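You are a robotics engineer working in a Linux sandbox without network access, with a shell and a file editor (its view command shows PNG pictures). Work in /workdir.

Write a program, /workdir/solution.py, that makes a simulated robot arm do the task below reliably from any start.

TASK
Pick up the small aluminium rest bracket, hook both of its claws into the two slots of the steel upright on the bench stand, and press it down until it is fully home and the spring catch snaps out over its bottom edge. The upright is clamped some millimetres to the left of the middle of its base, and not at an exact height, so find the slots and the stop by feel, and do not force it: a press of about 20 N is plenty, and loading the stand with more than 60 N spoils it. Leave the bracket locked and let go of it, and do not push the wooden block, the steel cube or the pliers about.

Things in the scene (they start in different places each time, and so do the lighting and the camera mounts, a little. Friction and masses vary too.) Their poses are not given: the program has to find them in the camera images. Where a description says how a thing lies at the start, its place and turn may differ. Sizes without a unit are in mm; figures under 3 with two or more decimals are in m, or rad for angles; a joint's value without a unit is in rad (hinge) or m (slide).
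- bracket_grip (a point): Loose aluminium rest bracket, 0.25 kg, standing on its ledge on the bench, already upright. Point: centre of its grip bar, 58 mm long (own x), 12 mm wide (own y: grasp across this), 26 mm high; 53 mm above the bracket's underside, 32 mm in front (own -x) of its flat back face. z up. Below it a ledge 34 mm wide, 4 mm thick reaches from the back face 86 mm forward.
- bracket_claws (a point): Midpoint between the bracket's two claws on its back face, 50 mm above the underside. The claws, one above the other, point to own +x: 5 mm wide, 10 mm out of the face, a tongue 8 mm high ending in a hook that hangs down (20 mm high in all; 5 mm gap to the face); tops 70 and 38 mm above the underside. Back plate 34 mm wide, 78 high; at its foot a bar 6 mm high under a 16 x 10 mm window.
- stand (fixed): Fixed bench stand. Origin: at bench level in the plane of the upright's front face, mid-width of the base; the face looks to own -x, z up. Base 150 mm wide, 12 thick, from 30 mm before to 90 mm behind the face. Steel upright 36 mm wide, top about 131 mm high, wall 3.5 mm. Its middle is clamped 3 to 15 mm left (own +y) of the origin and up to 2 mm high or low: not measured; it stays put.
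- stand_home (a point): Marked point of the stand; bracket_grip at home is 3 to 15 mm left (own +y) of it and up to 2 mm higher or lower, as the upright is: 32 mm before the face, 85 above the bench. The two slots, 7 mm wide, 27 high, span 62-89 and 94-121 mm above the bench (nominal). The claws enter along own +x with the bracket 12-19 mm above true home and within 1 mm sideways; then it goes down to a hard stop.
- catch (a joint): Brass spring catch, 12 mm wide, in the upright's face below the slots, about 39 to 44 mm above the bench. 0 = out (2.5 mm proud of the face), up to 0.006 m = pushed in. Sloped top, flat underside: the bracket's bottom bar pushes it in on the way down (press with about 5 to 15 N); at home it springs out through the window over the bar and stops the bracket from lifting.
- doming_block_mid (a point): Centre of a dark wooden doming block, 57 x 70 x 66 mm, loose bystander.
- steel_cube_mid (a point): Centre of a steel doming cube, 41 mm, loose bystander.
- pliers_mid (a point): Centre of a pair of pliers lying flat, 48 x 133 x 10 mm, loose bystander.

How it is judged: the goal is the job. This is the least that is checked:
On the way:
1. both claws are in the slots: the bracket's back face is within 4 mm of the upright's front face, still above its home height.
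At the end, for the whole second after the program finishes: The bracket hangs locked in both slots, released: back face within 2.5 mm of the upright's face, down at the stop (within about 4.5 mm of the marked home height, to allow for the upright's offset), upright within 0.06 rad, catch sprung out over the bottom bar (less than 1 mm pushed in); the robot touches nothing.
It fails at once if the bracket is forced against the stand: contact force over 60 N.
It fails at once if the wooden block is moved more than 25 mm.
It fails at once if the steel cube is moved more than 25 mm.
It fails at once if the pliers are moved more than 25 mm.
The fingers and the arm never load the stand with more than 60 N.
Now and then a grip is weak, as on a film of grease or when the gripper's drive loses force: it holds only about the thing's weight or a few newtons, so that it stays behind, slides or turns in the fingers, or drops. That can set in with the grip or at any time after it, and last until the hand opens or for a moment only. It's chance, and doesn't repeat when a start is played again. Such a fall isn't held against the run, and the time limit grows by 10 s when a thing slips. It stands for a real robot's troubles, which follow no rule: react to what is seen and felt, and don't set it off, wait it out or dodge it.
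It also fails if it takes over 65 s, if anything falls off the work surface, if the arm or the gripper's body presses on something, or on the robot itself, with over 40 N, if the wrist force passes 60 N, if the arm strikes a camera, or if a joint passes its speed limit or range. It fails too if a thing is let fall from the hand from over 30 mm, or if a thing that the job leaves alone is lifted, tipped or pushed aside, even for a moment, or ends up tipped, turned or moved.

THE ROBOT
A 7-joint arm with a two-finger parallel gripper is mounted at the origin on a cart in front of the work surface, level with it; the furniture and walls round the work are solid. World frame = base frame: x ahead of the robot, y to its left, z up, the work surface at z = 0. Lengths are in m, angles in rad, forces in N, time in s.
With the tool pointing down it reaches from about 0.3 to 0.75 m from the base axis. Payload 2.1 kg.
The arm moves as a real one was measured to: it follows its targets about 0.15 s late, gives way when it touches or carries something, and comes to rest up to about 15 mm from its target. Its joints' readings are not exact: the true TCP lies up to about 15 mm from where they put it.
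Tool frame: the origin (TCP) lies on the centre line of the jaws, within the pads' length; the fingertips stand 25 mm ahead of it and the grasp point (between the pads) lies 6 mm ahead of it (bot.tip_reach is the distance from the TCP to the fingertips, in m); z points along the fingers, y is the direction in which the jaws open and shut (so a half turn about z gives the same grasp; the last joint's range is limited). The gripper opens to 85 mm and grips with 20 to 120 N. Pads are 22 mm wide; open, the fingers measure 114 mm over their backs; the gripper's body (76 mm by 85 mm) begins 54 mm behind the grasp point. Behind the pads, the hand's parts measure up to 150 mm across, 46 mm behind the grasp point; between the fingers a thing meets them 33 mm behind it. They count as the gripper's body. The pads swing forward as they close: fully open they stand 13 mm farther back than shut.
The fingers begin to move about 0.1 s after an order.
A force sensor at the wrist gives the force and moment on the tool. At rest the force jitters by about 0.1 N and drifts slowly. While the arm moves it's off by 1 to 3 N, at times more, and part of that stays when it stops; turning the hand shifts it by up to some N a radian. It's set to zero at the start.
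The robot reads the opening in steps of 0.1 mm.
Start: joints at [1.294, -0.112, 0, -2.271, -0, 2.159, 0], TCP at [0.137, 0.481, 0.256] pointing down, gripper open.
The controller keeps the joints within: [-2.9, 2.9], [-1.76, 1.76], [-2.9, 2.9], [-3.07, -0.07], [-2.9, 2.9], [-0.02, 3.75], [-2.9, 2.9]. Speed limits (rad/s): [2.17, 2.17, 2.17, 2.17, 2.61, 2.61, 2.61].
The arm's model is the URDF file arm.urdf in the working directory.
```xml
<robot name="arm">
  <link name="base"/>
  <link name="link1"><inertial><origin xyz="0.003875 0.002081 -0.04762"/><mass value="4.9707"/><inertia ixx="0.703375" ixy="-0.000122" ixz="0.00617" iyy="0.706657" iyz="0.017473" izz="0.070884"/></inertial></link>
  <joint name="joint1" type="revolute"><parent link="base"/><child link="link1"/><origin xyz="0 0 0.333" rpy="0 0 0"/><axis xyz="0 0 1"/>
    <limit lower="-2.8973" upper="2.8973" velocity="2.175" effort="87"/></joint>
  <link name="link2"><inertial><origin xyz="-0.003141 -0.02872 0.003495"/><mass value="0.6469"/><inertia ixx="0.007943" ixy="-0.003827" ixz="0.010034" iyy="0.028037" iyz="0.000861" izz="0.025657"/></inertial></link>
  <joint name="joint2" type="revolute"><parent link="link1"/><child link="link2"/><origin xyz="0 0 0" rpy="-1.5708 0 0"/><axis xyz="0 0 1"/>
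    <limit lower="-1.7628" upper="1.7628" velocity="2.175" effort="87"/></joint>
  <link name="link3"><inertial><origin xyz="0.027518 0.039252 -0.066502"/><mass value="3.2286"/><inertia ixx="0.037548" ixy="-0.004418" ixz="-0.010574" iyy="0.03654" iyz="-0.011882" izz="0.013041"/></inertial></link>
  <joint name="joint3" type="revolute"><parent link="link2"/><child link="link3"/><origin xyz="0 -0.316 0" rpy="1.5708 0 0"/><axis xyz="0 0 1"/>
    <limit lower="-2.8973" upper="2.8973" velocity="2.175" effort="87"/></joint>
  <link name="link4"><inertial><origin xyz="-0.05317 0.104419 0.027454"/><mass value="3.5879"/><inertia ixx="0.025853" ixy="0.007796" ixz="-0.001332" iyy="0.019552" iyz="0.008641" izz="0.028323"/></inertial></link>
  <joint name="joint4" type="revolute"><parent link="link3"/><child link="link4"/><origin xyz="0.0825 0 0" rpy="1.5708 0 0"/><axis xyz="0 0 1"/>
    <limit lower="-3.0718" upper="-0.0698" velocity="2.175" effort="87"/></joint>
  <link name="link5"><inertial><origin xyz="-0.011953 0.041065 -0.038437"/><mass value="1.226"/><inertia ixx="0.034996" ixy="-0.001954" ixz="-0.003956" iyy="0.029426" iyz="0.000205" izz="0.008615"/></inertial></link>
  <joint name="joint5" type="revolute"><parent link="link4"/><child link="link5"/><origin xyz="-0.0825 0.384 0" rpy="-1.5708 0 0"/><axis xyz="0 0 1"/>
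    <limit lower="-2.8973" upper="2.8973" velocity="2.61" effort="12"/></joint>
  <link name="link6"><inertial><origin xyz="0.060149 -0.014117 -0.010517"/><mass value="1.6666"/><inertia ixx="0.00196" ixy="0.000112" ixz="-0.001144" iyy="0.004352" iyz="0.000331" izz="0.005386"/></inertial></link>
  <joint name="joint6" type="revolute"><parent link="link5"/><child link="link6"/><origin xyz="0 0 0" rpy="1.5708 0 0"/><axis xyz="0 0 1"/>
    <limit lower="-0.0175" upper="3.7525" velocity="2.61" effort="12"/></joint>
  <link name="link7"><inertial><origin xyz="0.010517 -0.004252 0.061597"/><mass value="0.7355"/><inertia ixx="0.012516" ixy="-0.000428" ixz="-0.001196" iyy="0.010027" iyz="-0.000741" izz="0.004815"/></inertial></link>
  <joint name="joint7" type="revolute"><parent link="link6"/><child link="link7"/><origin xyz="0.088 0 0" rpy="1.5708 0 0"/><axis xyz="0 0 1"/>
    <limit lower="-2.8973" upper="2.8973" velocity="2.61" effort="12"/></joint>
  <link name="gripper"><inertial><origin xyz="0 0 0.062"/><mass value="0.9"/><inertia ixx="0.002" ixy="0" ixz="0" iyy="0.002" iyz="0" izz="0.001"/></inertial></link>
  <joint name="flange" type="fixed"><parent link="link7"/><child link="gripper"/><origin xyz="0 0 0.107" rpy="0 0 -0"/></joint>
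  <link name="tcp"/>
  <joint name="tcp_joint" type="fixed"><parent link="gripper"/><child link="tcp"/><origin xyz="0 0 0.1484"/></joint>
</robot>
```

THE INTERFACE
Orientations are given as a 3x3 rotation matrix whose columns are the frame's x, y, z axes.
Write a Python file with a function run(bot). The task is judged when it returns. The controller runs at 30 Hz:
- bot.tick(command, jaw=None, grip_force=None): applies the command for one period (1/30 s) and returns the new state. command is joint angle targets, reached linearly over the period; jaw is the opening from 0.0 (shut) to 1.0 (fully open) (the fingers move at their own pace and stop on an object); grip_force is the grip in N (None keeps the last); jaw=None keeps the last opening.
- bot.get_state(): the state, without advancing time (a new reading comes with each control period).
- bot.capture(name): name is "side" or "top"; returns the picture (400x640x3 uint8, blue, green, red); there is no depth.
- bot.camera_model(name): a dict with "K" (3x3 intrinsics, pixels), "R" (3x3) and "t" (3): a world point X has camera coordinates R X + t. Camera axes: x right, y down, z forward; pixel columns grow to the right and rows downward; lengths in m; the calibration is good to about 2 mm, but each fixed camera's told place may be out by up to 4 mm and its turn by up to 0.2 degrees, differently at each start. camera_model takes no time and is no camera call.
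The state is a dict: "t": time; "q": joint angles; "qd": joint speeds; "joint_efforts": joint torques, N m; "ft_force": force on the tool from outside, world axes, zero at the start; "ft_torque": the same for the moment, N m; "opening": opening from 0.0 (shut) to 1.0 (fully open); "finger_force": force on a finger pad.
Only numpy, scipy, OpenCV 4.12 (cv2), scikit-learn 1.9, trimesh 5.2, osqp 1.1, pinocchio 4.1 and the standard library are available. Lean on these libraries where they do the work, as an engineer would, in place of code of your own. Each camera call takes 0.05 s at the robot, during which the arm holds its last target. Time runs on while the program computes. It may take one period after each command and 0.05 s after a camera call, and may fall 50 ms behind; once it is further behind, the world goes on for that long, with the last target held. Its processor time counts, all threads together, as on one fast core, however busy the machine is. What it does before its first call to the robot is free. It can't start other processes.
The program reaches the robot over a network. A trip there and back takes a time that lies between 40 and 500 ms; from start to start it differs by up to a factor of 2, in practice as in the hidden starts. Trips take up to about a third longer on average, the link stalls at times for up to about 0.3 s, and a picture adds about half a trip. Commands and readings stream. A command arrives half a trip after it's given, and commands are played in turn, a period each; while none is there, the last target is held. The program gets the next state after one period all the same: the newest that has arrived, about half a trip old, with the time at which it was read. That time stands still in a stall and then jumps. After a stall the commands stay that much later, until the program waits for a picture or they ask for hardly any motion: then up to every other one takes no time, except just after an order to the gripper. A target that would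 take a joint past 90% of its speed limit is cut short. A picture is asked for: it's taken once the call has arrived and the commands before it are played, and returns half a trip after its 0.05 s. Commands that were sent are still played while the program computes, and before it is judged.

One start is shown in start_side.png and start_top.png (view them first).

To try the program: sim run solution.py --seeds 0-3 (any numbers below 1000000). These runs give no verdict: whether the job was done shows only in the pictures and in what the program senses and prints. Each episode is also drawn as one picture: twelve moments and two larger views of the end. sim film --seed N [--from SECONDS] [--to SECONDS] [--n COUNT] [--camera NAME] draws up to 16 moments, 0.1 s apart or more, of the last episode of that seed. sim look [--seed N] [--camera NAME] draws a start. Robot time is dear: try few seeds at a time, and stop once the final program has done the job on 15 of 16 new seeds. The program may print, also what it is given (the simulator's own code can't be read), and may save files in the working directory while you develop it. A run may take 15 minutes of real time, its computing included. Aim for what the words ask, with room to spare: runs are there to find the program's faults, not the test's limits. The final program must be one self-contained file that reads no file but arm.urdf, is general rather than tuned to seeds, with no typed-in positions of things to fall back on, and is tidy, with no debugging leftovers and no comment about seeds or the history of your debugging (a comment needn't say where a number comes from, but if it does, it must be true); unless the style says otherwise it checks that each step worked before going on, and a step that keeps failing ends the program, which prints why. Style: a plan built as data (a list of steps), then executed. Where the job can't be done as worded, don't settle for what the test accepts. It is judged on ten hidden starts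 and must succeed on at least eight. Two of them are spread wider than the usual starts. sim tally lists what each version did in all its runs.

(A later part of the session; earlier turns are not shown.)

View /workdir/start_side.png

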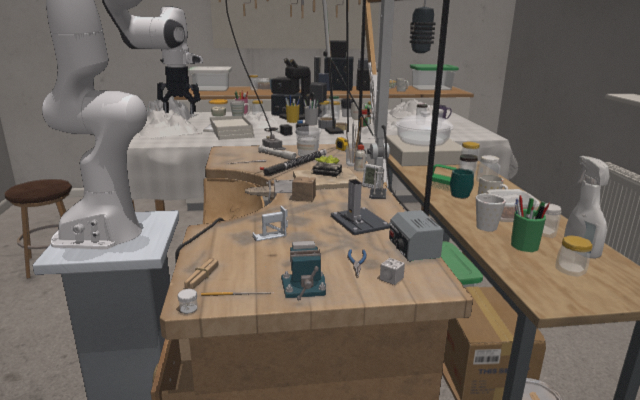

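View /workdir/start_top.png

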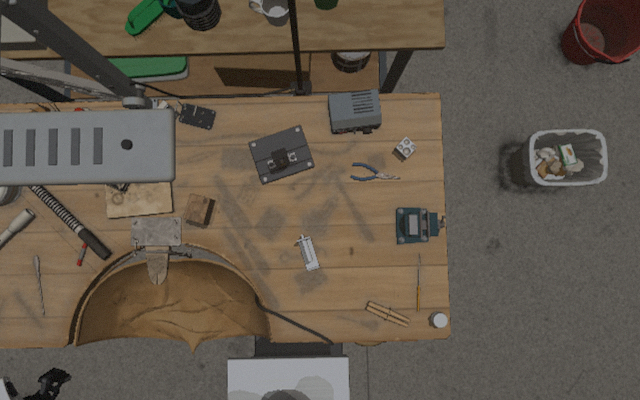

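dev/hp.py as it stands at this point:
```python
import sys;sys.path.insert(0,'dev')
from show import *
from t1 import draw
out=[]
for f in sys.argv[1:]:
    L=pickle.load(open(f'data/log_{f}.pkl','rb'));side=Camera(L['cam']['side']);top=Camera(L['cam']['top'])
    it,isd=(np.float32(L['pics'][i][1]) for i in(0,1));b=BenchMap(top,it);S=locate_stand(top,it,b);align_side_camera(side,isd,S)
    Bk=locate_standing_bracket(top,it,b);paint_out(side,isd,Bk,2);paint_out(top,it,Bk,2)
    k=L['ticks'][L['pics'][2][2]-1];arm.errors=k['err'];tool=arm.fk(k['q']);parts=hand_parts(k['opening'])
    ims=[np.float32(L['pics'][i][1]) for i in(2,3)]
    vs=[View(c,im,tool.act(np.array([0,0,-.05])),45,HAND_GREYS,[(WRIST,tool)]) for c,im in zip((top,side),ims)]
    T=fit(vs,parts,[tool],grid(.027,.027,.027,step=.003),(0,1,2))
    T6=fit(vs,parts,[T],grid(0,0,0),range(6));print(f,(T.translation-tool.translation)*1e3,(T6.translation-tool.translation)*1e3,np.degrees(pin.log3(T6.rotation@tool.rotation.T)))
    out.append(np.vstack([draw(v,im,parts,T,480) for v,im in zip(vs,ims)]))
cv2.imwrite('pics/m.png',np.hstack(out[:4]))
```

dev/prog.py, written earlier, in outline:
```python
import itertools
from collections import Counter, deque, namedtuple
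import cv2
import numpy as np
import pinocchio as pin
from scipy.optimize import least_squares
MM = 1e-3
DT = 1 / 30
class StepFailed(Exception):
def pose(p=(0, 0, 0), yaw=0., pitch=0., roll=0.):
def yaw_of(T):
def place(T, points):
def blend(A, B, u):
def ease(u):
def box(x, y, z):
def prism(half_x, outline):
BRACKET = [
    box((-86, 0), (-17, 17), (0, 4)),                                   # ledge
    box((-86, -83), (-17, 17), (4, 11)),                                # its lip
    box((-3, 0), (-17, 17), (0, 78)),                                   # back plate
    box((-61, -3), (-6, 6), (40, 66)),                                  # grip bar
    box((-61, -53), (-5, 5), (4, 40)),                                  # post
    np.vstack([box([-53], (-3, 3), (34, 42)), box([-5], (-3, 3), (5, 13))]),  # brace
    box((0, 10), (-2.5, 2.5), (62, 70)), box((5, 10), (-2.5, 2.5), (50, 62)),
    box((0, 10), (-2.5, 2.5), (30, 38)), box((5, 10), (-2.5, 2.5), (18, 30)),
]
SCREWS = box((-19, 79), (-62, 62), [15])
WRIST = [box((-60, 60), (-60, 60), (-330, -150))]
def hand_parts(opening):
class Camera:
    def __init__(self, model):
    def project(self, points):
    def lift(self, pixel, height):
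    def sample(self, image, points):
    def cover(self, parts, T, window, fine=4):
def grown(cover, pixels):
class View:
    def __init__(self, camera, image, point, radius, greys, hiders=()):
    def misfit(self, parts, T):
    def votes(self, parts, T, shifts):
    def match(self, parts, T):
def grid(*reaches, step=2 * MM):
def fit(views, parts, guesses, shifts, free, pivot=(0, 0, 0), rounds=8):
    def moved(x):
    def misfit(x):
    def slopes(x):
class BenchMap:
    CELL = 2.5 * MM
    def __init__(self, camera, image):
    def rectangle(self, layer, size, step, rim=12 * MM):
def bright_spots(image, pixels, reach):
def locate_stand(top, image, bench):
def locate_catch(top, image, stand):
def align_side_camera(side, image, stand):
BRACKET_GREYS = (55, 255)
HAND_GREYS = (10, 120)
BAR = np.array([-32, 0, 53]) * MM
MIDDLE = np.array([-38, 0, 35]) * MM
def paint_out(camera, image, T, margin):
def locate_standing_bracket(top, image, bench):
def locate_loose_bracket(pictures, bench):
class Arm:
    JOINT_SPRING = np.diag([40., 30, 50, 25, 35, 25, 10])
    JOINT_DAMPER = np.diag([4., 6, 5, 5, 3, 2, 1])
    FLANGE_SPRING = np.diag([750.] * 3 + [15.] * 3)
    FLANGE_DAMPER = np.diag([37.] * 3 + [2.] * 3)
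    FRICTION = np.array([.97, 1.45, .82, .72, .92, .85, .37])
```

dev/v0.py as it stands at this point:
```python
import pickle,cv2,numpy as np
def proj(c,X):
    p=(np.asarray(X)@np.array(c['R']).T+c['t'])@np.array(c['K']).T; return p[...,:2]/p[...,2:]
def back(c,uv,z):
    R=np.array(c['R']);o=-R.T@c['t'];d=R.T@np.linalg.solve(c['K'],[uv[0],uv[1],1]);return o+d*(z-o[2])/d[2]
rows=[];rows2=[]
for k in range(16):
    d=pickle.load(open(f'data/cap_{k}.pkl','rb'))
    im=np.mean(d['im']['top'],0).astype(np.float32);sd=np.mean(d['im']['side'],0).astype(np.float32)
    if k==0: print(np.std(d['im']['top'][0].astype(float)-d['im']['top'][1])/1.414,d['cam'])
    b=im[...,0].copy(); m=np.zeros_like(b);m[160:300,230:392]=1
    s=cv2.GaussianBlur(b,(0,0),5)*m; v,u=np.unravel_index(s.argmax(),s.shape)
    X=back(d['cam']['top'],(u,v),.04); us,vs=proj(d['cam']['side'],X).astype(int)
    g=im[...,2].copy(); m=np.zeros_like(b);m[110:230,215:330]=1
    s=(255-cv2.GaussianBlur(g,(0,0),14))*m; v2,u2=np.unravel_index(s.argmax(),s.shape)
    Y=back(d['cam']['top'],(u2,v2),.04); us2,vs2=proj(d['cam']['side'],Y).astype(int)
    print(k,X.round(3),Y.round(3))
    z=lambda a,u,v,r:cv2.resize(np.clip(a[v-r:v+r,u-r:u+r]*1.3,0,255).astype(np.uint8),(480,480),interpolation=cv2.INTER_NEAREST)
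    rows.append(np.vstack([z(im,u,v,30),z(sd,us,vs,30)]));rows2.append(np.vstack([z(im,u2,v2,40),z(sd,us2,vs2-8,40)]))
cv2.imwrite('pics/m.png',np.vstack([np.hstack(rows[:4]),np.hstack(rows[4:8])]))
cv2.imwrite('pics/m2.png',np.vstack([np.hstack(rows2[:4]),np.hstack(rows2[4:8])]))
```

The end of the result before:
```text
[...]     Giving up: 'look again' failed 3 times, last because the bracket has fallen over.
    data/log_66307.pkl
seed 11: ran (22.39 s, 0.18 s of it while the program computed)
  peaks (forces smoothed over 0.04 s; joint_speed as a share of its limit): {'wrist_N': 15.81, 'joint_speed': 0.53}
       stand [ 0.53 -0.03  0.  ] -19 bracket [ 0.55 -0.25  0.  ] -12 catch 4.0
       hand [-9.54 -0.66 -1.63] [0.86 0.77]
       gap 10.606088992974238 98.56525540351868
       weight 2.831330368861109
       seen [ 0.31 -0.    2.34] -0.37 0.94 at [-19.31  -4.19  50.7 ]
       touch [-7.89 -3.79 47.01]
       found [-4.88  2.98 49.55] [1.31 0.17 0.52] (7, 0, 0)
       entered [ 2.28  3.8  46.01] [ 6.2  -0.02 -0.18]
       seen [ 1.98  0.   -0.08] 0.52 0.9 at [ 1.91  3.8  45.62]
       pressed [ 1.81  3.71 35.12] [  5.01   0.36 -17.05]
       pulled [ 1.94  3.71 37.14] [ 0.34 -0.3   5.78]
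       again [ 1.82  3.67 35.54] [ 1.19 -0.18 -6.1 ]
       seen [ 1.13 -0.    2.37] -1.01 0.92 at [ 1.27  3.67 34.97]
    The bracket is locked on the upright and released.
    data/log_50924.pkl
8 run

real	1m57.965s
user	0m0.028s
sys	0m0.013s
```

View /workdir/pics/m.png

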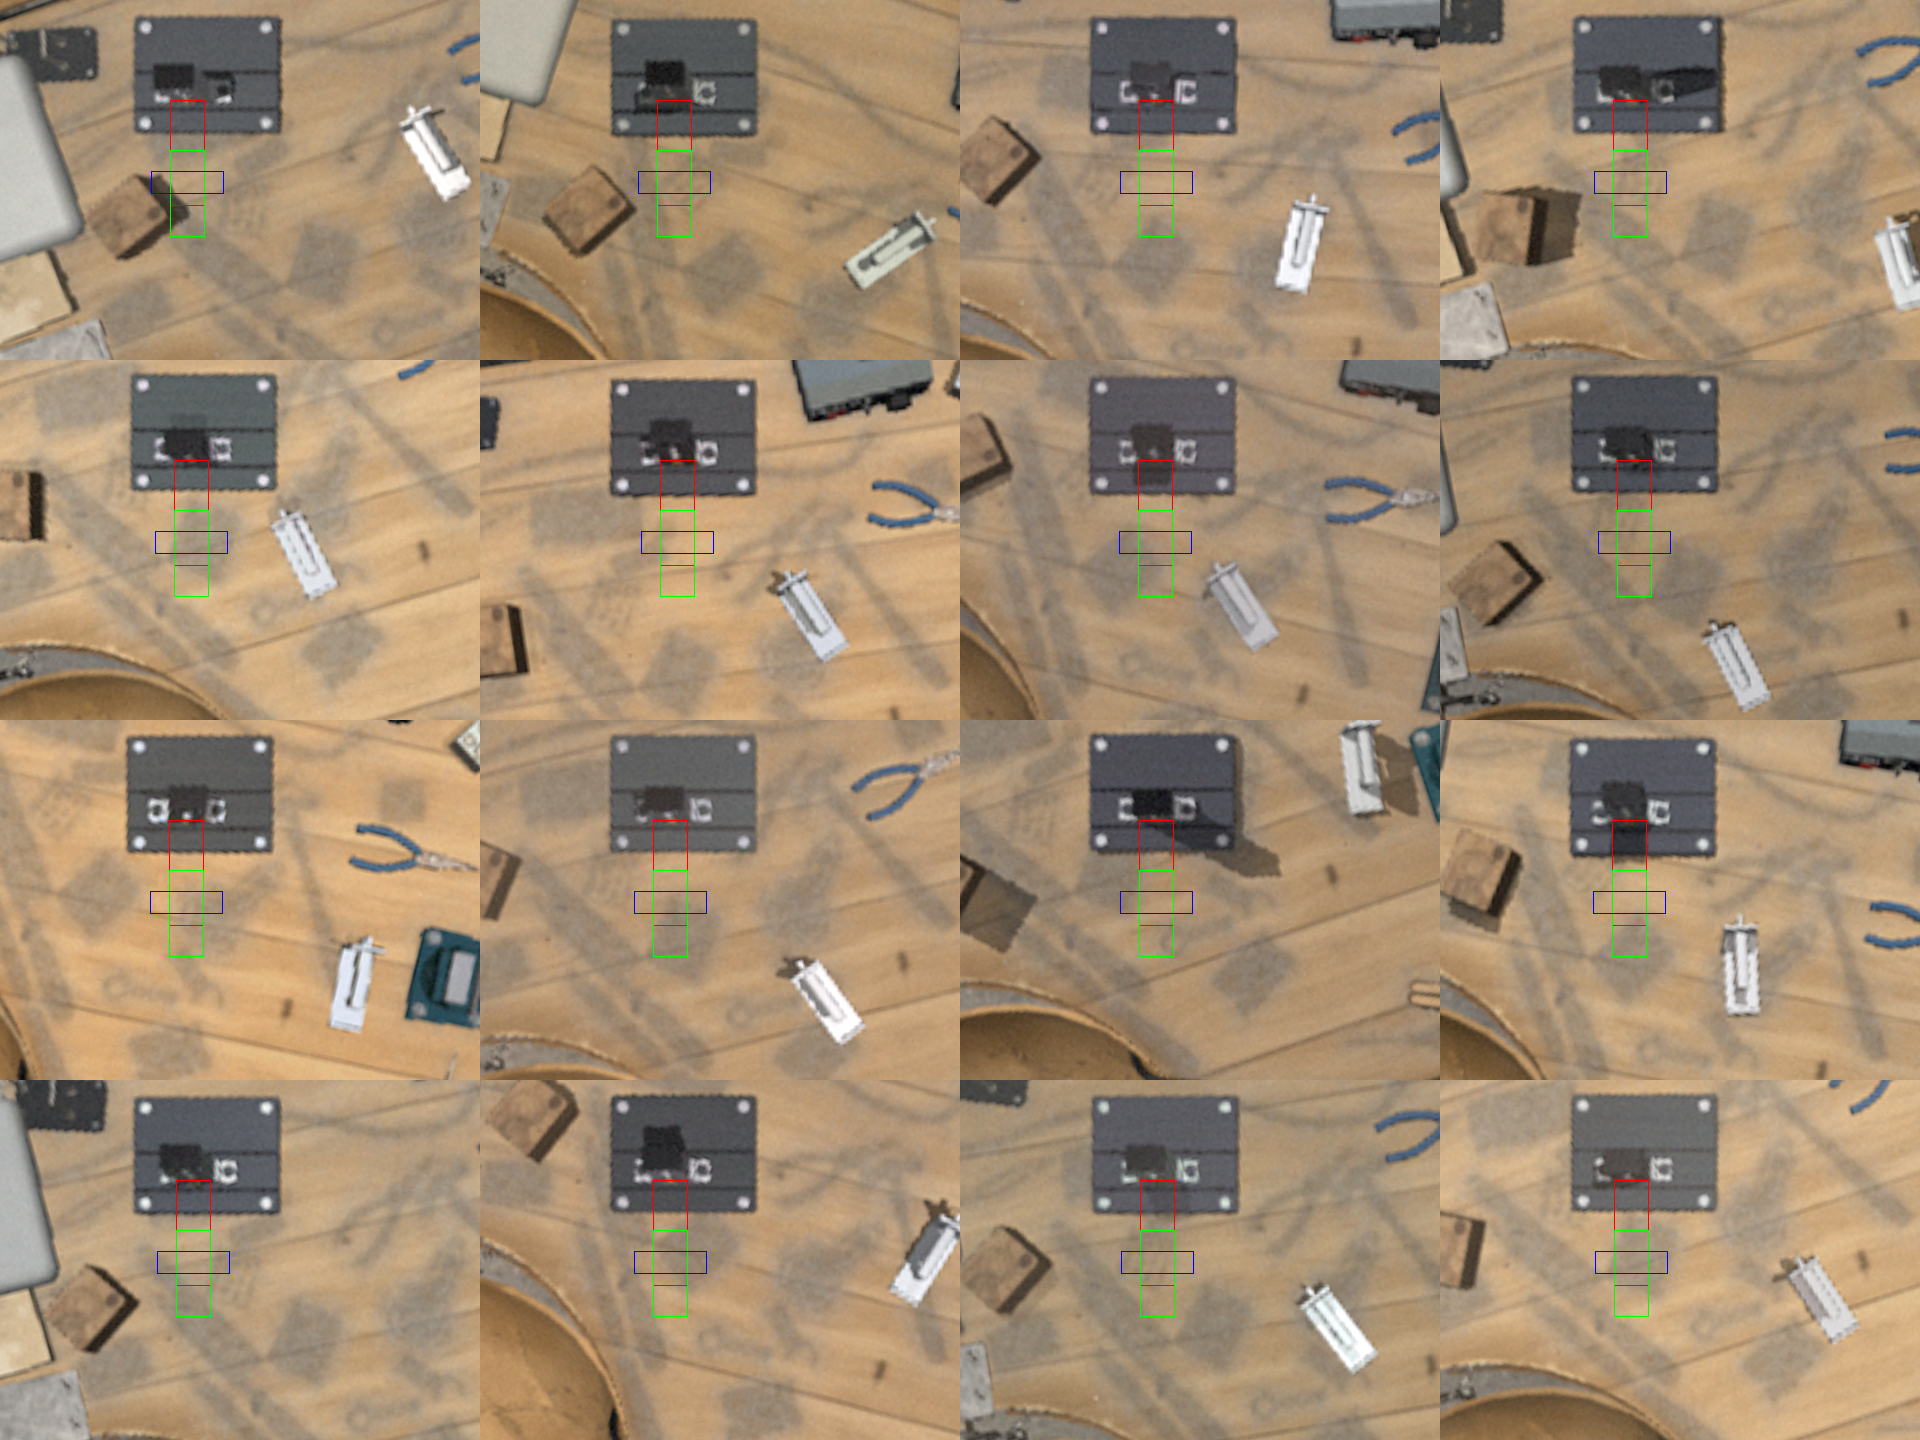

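```bash
cd /workdir; python3 dev/hp.py 66307 38385 49639 50924 13061 81551 44863 29042 28155 36645 64502 20353; mkdir -p looks; time (for s in $(seq 100 179); do f=$(sim look --seed $s --camera top | sed 's/picture: //'); mv $f looks/top_$s.png; done); cat > dev/blk2.py <<'E'
import sys;sys.path.insert(0,'dev')
from prog import *
import pickle
out=[];d=pickle.load(open(f'data/cap_2.pkl','rb'))
for k in range(100,180):
    top=Camera(d['cam']['top']);it=np.float32(cv2.imread(f'looks/top_{k}.png'));b=BenchMap(top,it)
    try:
        S=locate_stand(top,it,b);c=locate_catch(top,it,S);B=locate_standing_bracket(top,it,b)
    except StepFailed as e: print(k,e);continue
    print(k,'S %.2f %.2f %3.0f  B %.2f %.2f %3.0f'%(*S.translation[:2],np.degrees(yaw_of(S)),*B.translation[:2],np.degrees(yaw_of(B))),'sc %.2f %.2f'%(b.rectangle(b.dark,(.12,.15),6)[0],b.rectangle(b.light,(.088,.034),10)[0]),end='\n' if k%2 else '   | ')
    x,y=np.meshgrid(np.arange(100,-260,-2)*MM,np.arange(200,-280,-2)*MM,indexing='ij')
    a=np.uint8(np.clip(top.sample(it,place(S,np.dstack([x,y,x*0+.05])))*1.3,0,255));c=int(100-c*500)
    cv2.rectangle(a,(c-8,50),(c+8,102),(0,0,255));cv2.putText(a,str(k),(2,12),0,.45,(0,255,255))
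    p=place(S.inverse()*B,[[-.04,0,.05],[.03,0,.05]]);cv2.arrowedLine(a,*[(int(100-q[1]*500),int(50-q[0]*500)) for q in p],(255,0,0));out.append(a)
while len(out)%8:out.append(a*0)
cv2.imwrite('pics/m2.png',np.vstack([np.hstack(out[i:i+8]) for i in range(0,len(out),8)]))
E
python3 dev/blk2.py
```

View /workdir/pics/m2.png

View /workdir/pics/m.png

```text
66307 [-4.01  0.37 -2.10] [-5.34  0.75 -3.42] [0.09 1.98 2.08]
38385 [-3.26 -2.78 -3.95] [-4.39 -2.17 -4.44] [0.95 1.35 0.86]
49639 [-4.45 -0.83 -1.21] [-5.68 -0.59 -2.68] [-0.03  2.10  1.32]
50924 [-9.54 -0.66 -1.63] [-10.47  -0.73  -3.19] [-0.29  1.84  0.07]
13061 [-0.04 -1.30 -4.71] [-0.98 -0.64 -5.79] [1.19 1.60 0.22]
81551 [-6.40  2.54 -3.02] [-7.71  2.96 -4.29] [0.58 2.00 0.83]
44863 [-1.35 -0.61 -4.55] [-2.14  0.19 -5.29] [1.67 1.43 0.53]
29042 [-2.00 -5.99 -5.06] [-3.01 -5.37 -7.17] [-0.06  1.59  1.19]
28155 [-6.43 -0.93 -5.16] [-7.68 -0.41 -6.01] [-0.07  1.49  2.35]
36645 [-4.60 -0.46 -4.69] [-5.81 -0.25 -5.55] [0.86 1.96 0.39]
64502 [-1.98 -2.00 -4.87] [-3.05 -1.75 -5.47] [-0.06  1.69  0.41]
20353 [ 1.99  0.05 -4.07] [ 0.73  0.54 -4.06] [0.33 1.39 0.96]
100 S 0.53 0.05 -19  B 0.52 -0.18 -19 sc 0.85 0.69   | 101 S 0.64 0.10   2  B 0.48 0.00   7 sc 0.93 0.78
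102 S 0.63 0.05  -7  B 0.51 -0.00  17 sc 0.91 0.64   | 103 S 0.54 0.08  14  B 0.39 -0.19 -12 sc 0.89 0.79
104 S 0.59 0.07 -15  B 0.48 -0.09  35 sc 0.84 0.73   | 105 S 0.57 0.07   1  B 0.47 -0.10 -17 sc 0.93 0.78
106 S 0.67 0.04  -3  B 0.50 -0.15 -15 sc 0.86 0.47   | 107 S 0.54 -0.05  10  B 0.56 -0.19   4 sc 0.85 0.66
108 S 0.61 0.12  -8  B 0.44 -0.20 -16 sc 0.87 0.80   | 109 S 0.60 0.03  -9  B 0.51 -0.18  15 sc 0.85 0.79
110 S 0.59 0.03  -2  B 0.51 -0.03  18 sc 0.94 0.76   | 111 S 0.57 0.05   7  B 0.41 -0.21 -40 sc 0.86 0.80
112 S 0.61 0.01  -0  B 0.53 -0.09 -18 sc 0.95 0.78   | 113 S 0.52 -0.04   2  B 0.51 -0.17  24 sc 0.90 0.78
114 S 0.63 0.05   7  B 0.47 -0.13 -24 sc 0.89 0.75   | 115 S 0.56 -0.01  12  B 0.52 -0.19 -23 sc 0.90 0.77
116 S 0.52 0.16  16  B 0.45 -0.17 -13 sc 0.84 0.71   | 117 S 0.53 0.01  -8  B 0.49 -0.15   1 sc 0.88 0.80
118 S 0.61 0.16 -13  B 0.51 -0.11  23 sc 0.92 0.76   | 119 S 0.65 0.02 -13  B 0.39 -0.23  20 sc 0.88 0.82
120 S 0.55 0.08   6  B 0.46 -0.05  11 sc 0.91 0.80   | 121 S 0.57 0.04   3  B 0.50 -0.09 -37 sc 0.91 0.85
122 S 0.71 0.08 -11  B 0.45 -0.08  16 sc 0.88 0.81   | 123 S 0.62 0.05 -14  B 0.53 -0.03  46 sc 0.89 0.51
124 S 0.52 -0.01  10  B 0.44 -0.13  -8 sc 0.87 0.90   | 125 S 0.69 0.07 -15  B 0.61 -0.02  -8 sc 0.84 0.68
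126 S 0.67 0.05  19  B 0.60 0.00 -23 sc 0.84 0.70   | 127 S 0.67 0.05  16  B 0.44 -0.09 -25 sc 0.85 0.79
128 S 0.62 0.05  -3  B 0.53 0.01  17 sc 0.87 0.82   | 129 S 0.56 -0.07  13  B 0.47 -0.22 -26 sc 0.88 0.58
130 the bracket is not in the top picture
131 S 0.58 0.07 -16  B 0.53 -0.05  39 sc 0.88 0.65
132 S 0.59 0.06  13  B 0.42 -0.14 -37 sc 0.89 0.75   | 133 S 0.58 0.02   3  B 0.54 -0.10  19 sc 0.85 0.74
134 S 0.59 0.07  11  B 0.54 -0.23 -31 sc 0.90 0.69   | 135 S 0.66 0.06  18  B 0.46 -0.14  10 sc 0.87 0.84
136 S 0.61 0.00  -8  B 0.56 -0.20  12 sc 0.87 0.73   | 137 S 0.58 -0.01   5  B 0.60 -0.26 -18 sc 0.90 0.73
138 S 0.68 0.03  16  B 0.57 -0.04  13 sc 0.86 0.80   | 139 S 0.65 0.07 -19  B 0.41 -0.17   8 sc 0.89 0.84
140 S 0.66 0.06 -13  B 0.42 -0.18  33 sc 0.89 0.81   | 141 S 0.50 0.11 -14  B 0.55 -0.11  29 sc 0.87 0.80
142 S 0.68 0.01  17  B 0.55 -0.03   9 sc 0.88 0.74   | 143 S 0.64 0.04   6  B 0.47 -0.15  -8 sc 0.89 0.83
144 S 0.69 0.03 -16  B 0.56 -0.00 -20 sc 0.88 0.76   | 145 S 0.69 0.05 -14  B 0.55 0.01  48 sc 0.87 0.81
146 S 0.67 0.08  -6  B 0.45 0.02 -11 sc 0.89 0.69   | 147 S 0.63 0.05   2  B 0.49 -0.01 -22 sc 0.91 0.82
148 S 0.52 0.00   6  B 0.45 -0.18  16 sc 0.90 0.73   | 149 S 0.55 0.06   7  B 0.56 -0.14  -0 sc 0.90 0.79
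150 S 0.69 0.03  -7  B 0.40 -0.23 -19 sc 0.91 0.76   | 151 S 0.66 0.04   7  B 0.53 -0.00  -2 sc 0.84 0.69
152 S 0.57 -0.03  -0  B 0.47 -0.22  -7 sc 0.92 0.77   | 153 S 0.54 0.12  13  B 0.49 -0.06 -17 sc 0.88 0.74
154 S 0.61 0.04 -14  B 0.47 -0.03  -1 sc 0.87 0.88   | 155 S 0.62 0.02   3  B 0.44 -0.12 -29 sc 0.86 0.73
156 S 0.51 -0.07 -18  B 0.52 -0.24 -39 sc 0.89 0.80   | 157 S 0.67 0.11 -13  B 0.56 -0.15  -3 sc 0.91 0.79
158 S 0.60 0.01   2  B 0.50 -0.14   6 sc 0.89 0.66   | 159 S 0.66 0.04  -8  B 0.60 -0.14 -11 sc 0.90 0.69
160 S 0.54 0.07   5  B 0.45 -0.18  -3 sc 0.88 0.70   | 161 S 0.67 0.09  -9  B 0.48 -0.04   5 sc 0.84 0.68
162 S 0.60 0.05  11  B 0.53 -0.19  18 sc 0.90 0.65   | 163 S 0.63 -0.01  13  B 0.42 -0.07  42 sc 0.86 0.82
164 S 0.64 0.11 -16  B 0.50 -0.17 -31 sc 0.86 0.78   | 165 S 0.53 0.02  16  B 0.47 -0.07  25 sc 0.90 0.81
166 S 0.54 0.07 -12  B 0.51 -0.11  25 sc 0.90 0.72   | 167 S 0.67 0.09 -16  B 0.52 -0.03 -13 sc 0.89 0.80
168 S 0.67 -0.02  10  B 0.58 -0.09   1 sc 0.85 0.71   | 169 S 0.60 -0.04   7  B 0.55 -0.18 -40 sc 0.85 0.80
170 S 0.70 0.07  17  B 0.44 -0.21  14 sc 0.87 0.78   | 171 S 0.58 0.05  -8  B 0.53 -0.21 -14 sc 0.81 0.59
172 S 0.59 0.07  -9  B 0.46 -0.20   7 sc 0.86 0.67   | 173 S 0.61 0.11  -2  B 0.55 -0.04  44 sc 0.89 0.80
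174 S 0.58 0.01  -4  B 0.51 -0.17  19 sc 0.88 0.81   | 175 S 0.50 0.05 -17  B 0.43 -0.16 -17 sc 0.91 0.82
176 S 0.67 0.01  15  B 0.58 -0.15  21 sc 0.85 0.75   | 177 S 0.52 0.11   1  B 0.49 -0.01  13 sc 0.75 0.85
178 S 0.63 0.04  10  B 0.58 -0.00   4 sc 0.88 0.74   | 179 S 0.63 0.15 -15  B 0.53 0.01  21 sc 0.89 0.84

real	4m44.264s
user	0m2.977s
sys	0m0.777s
```

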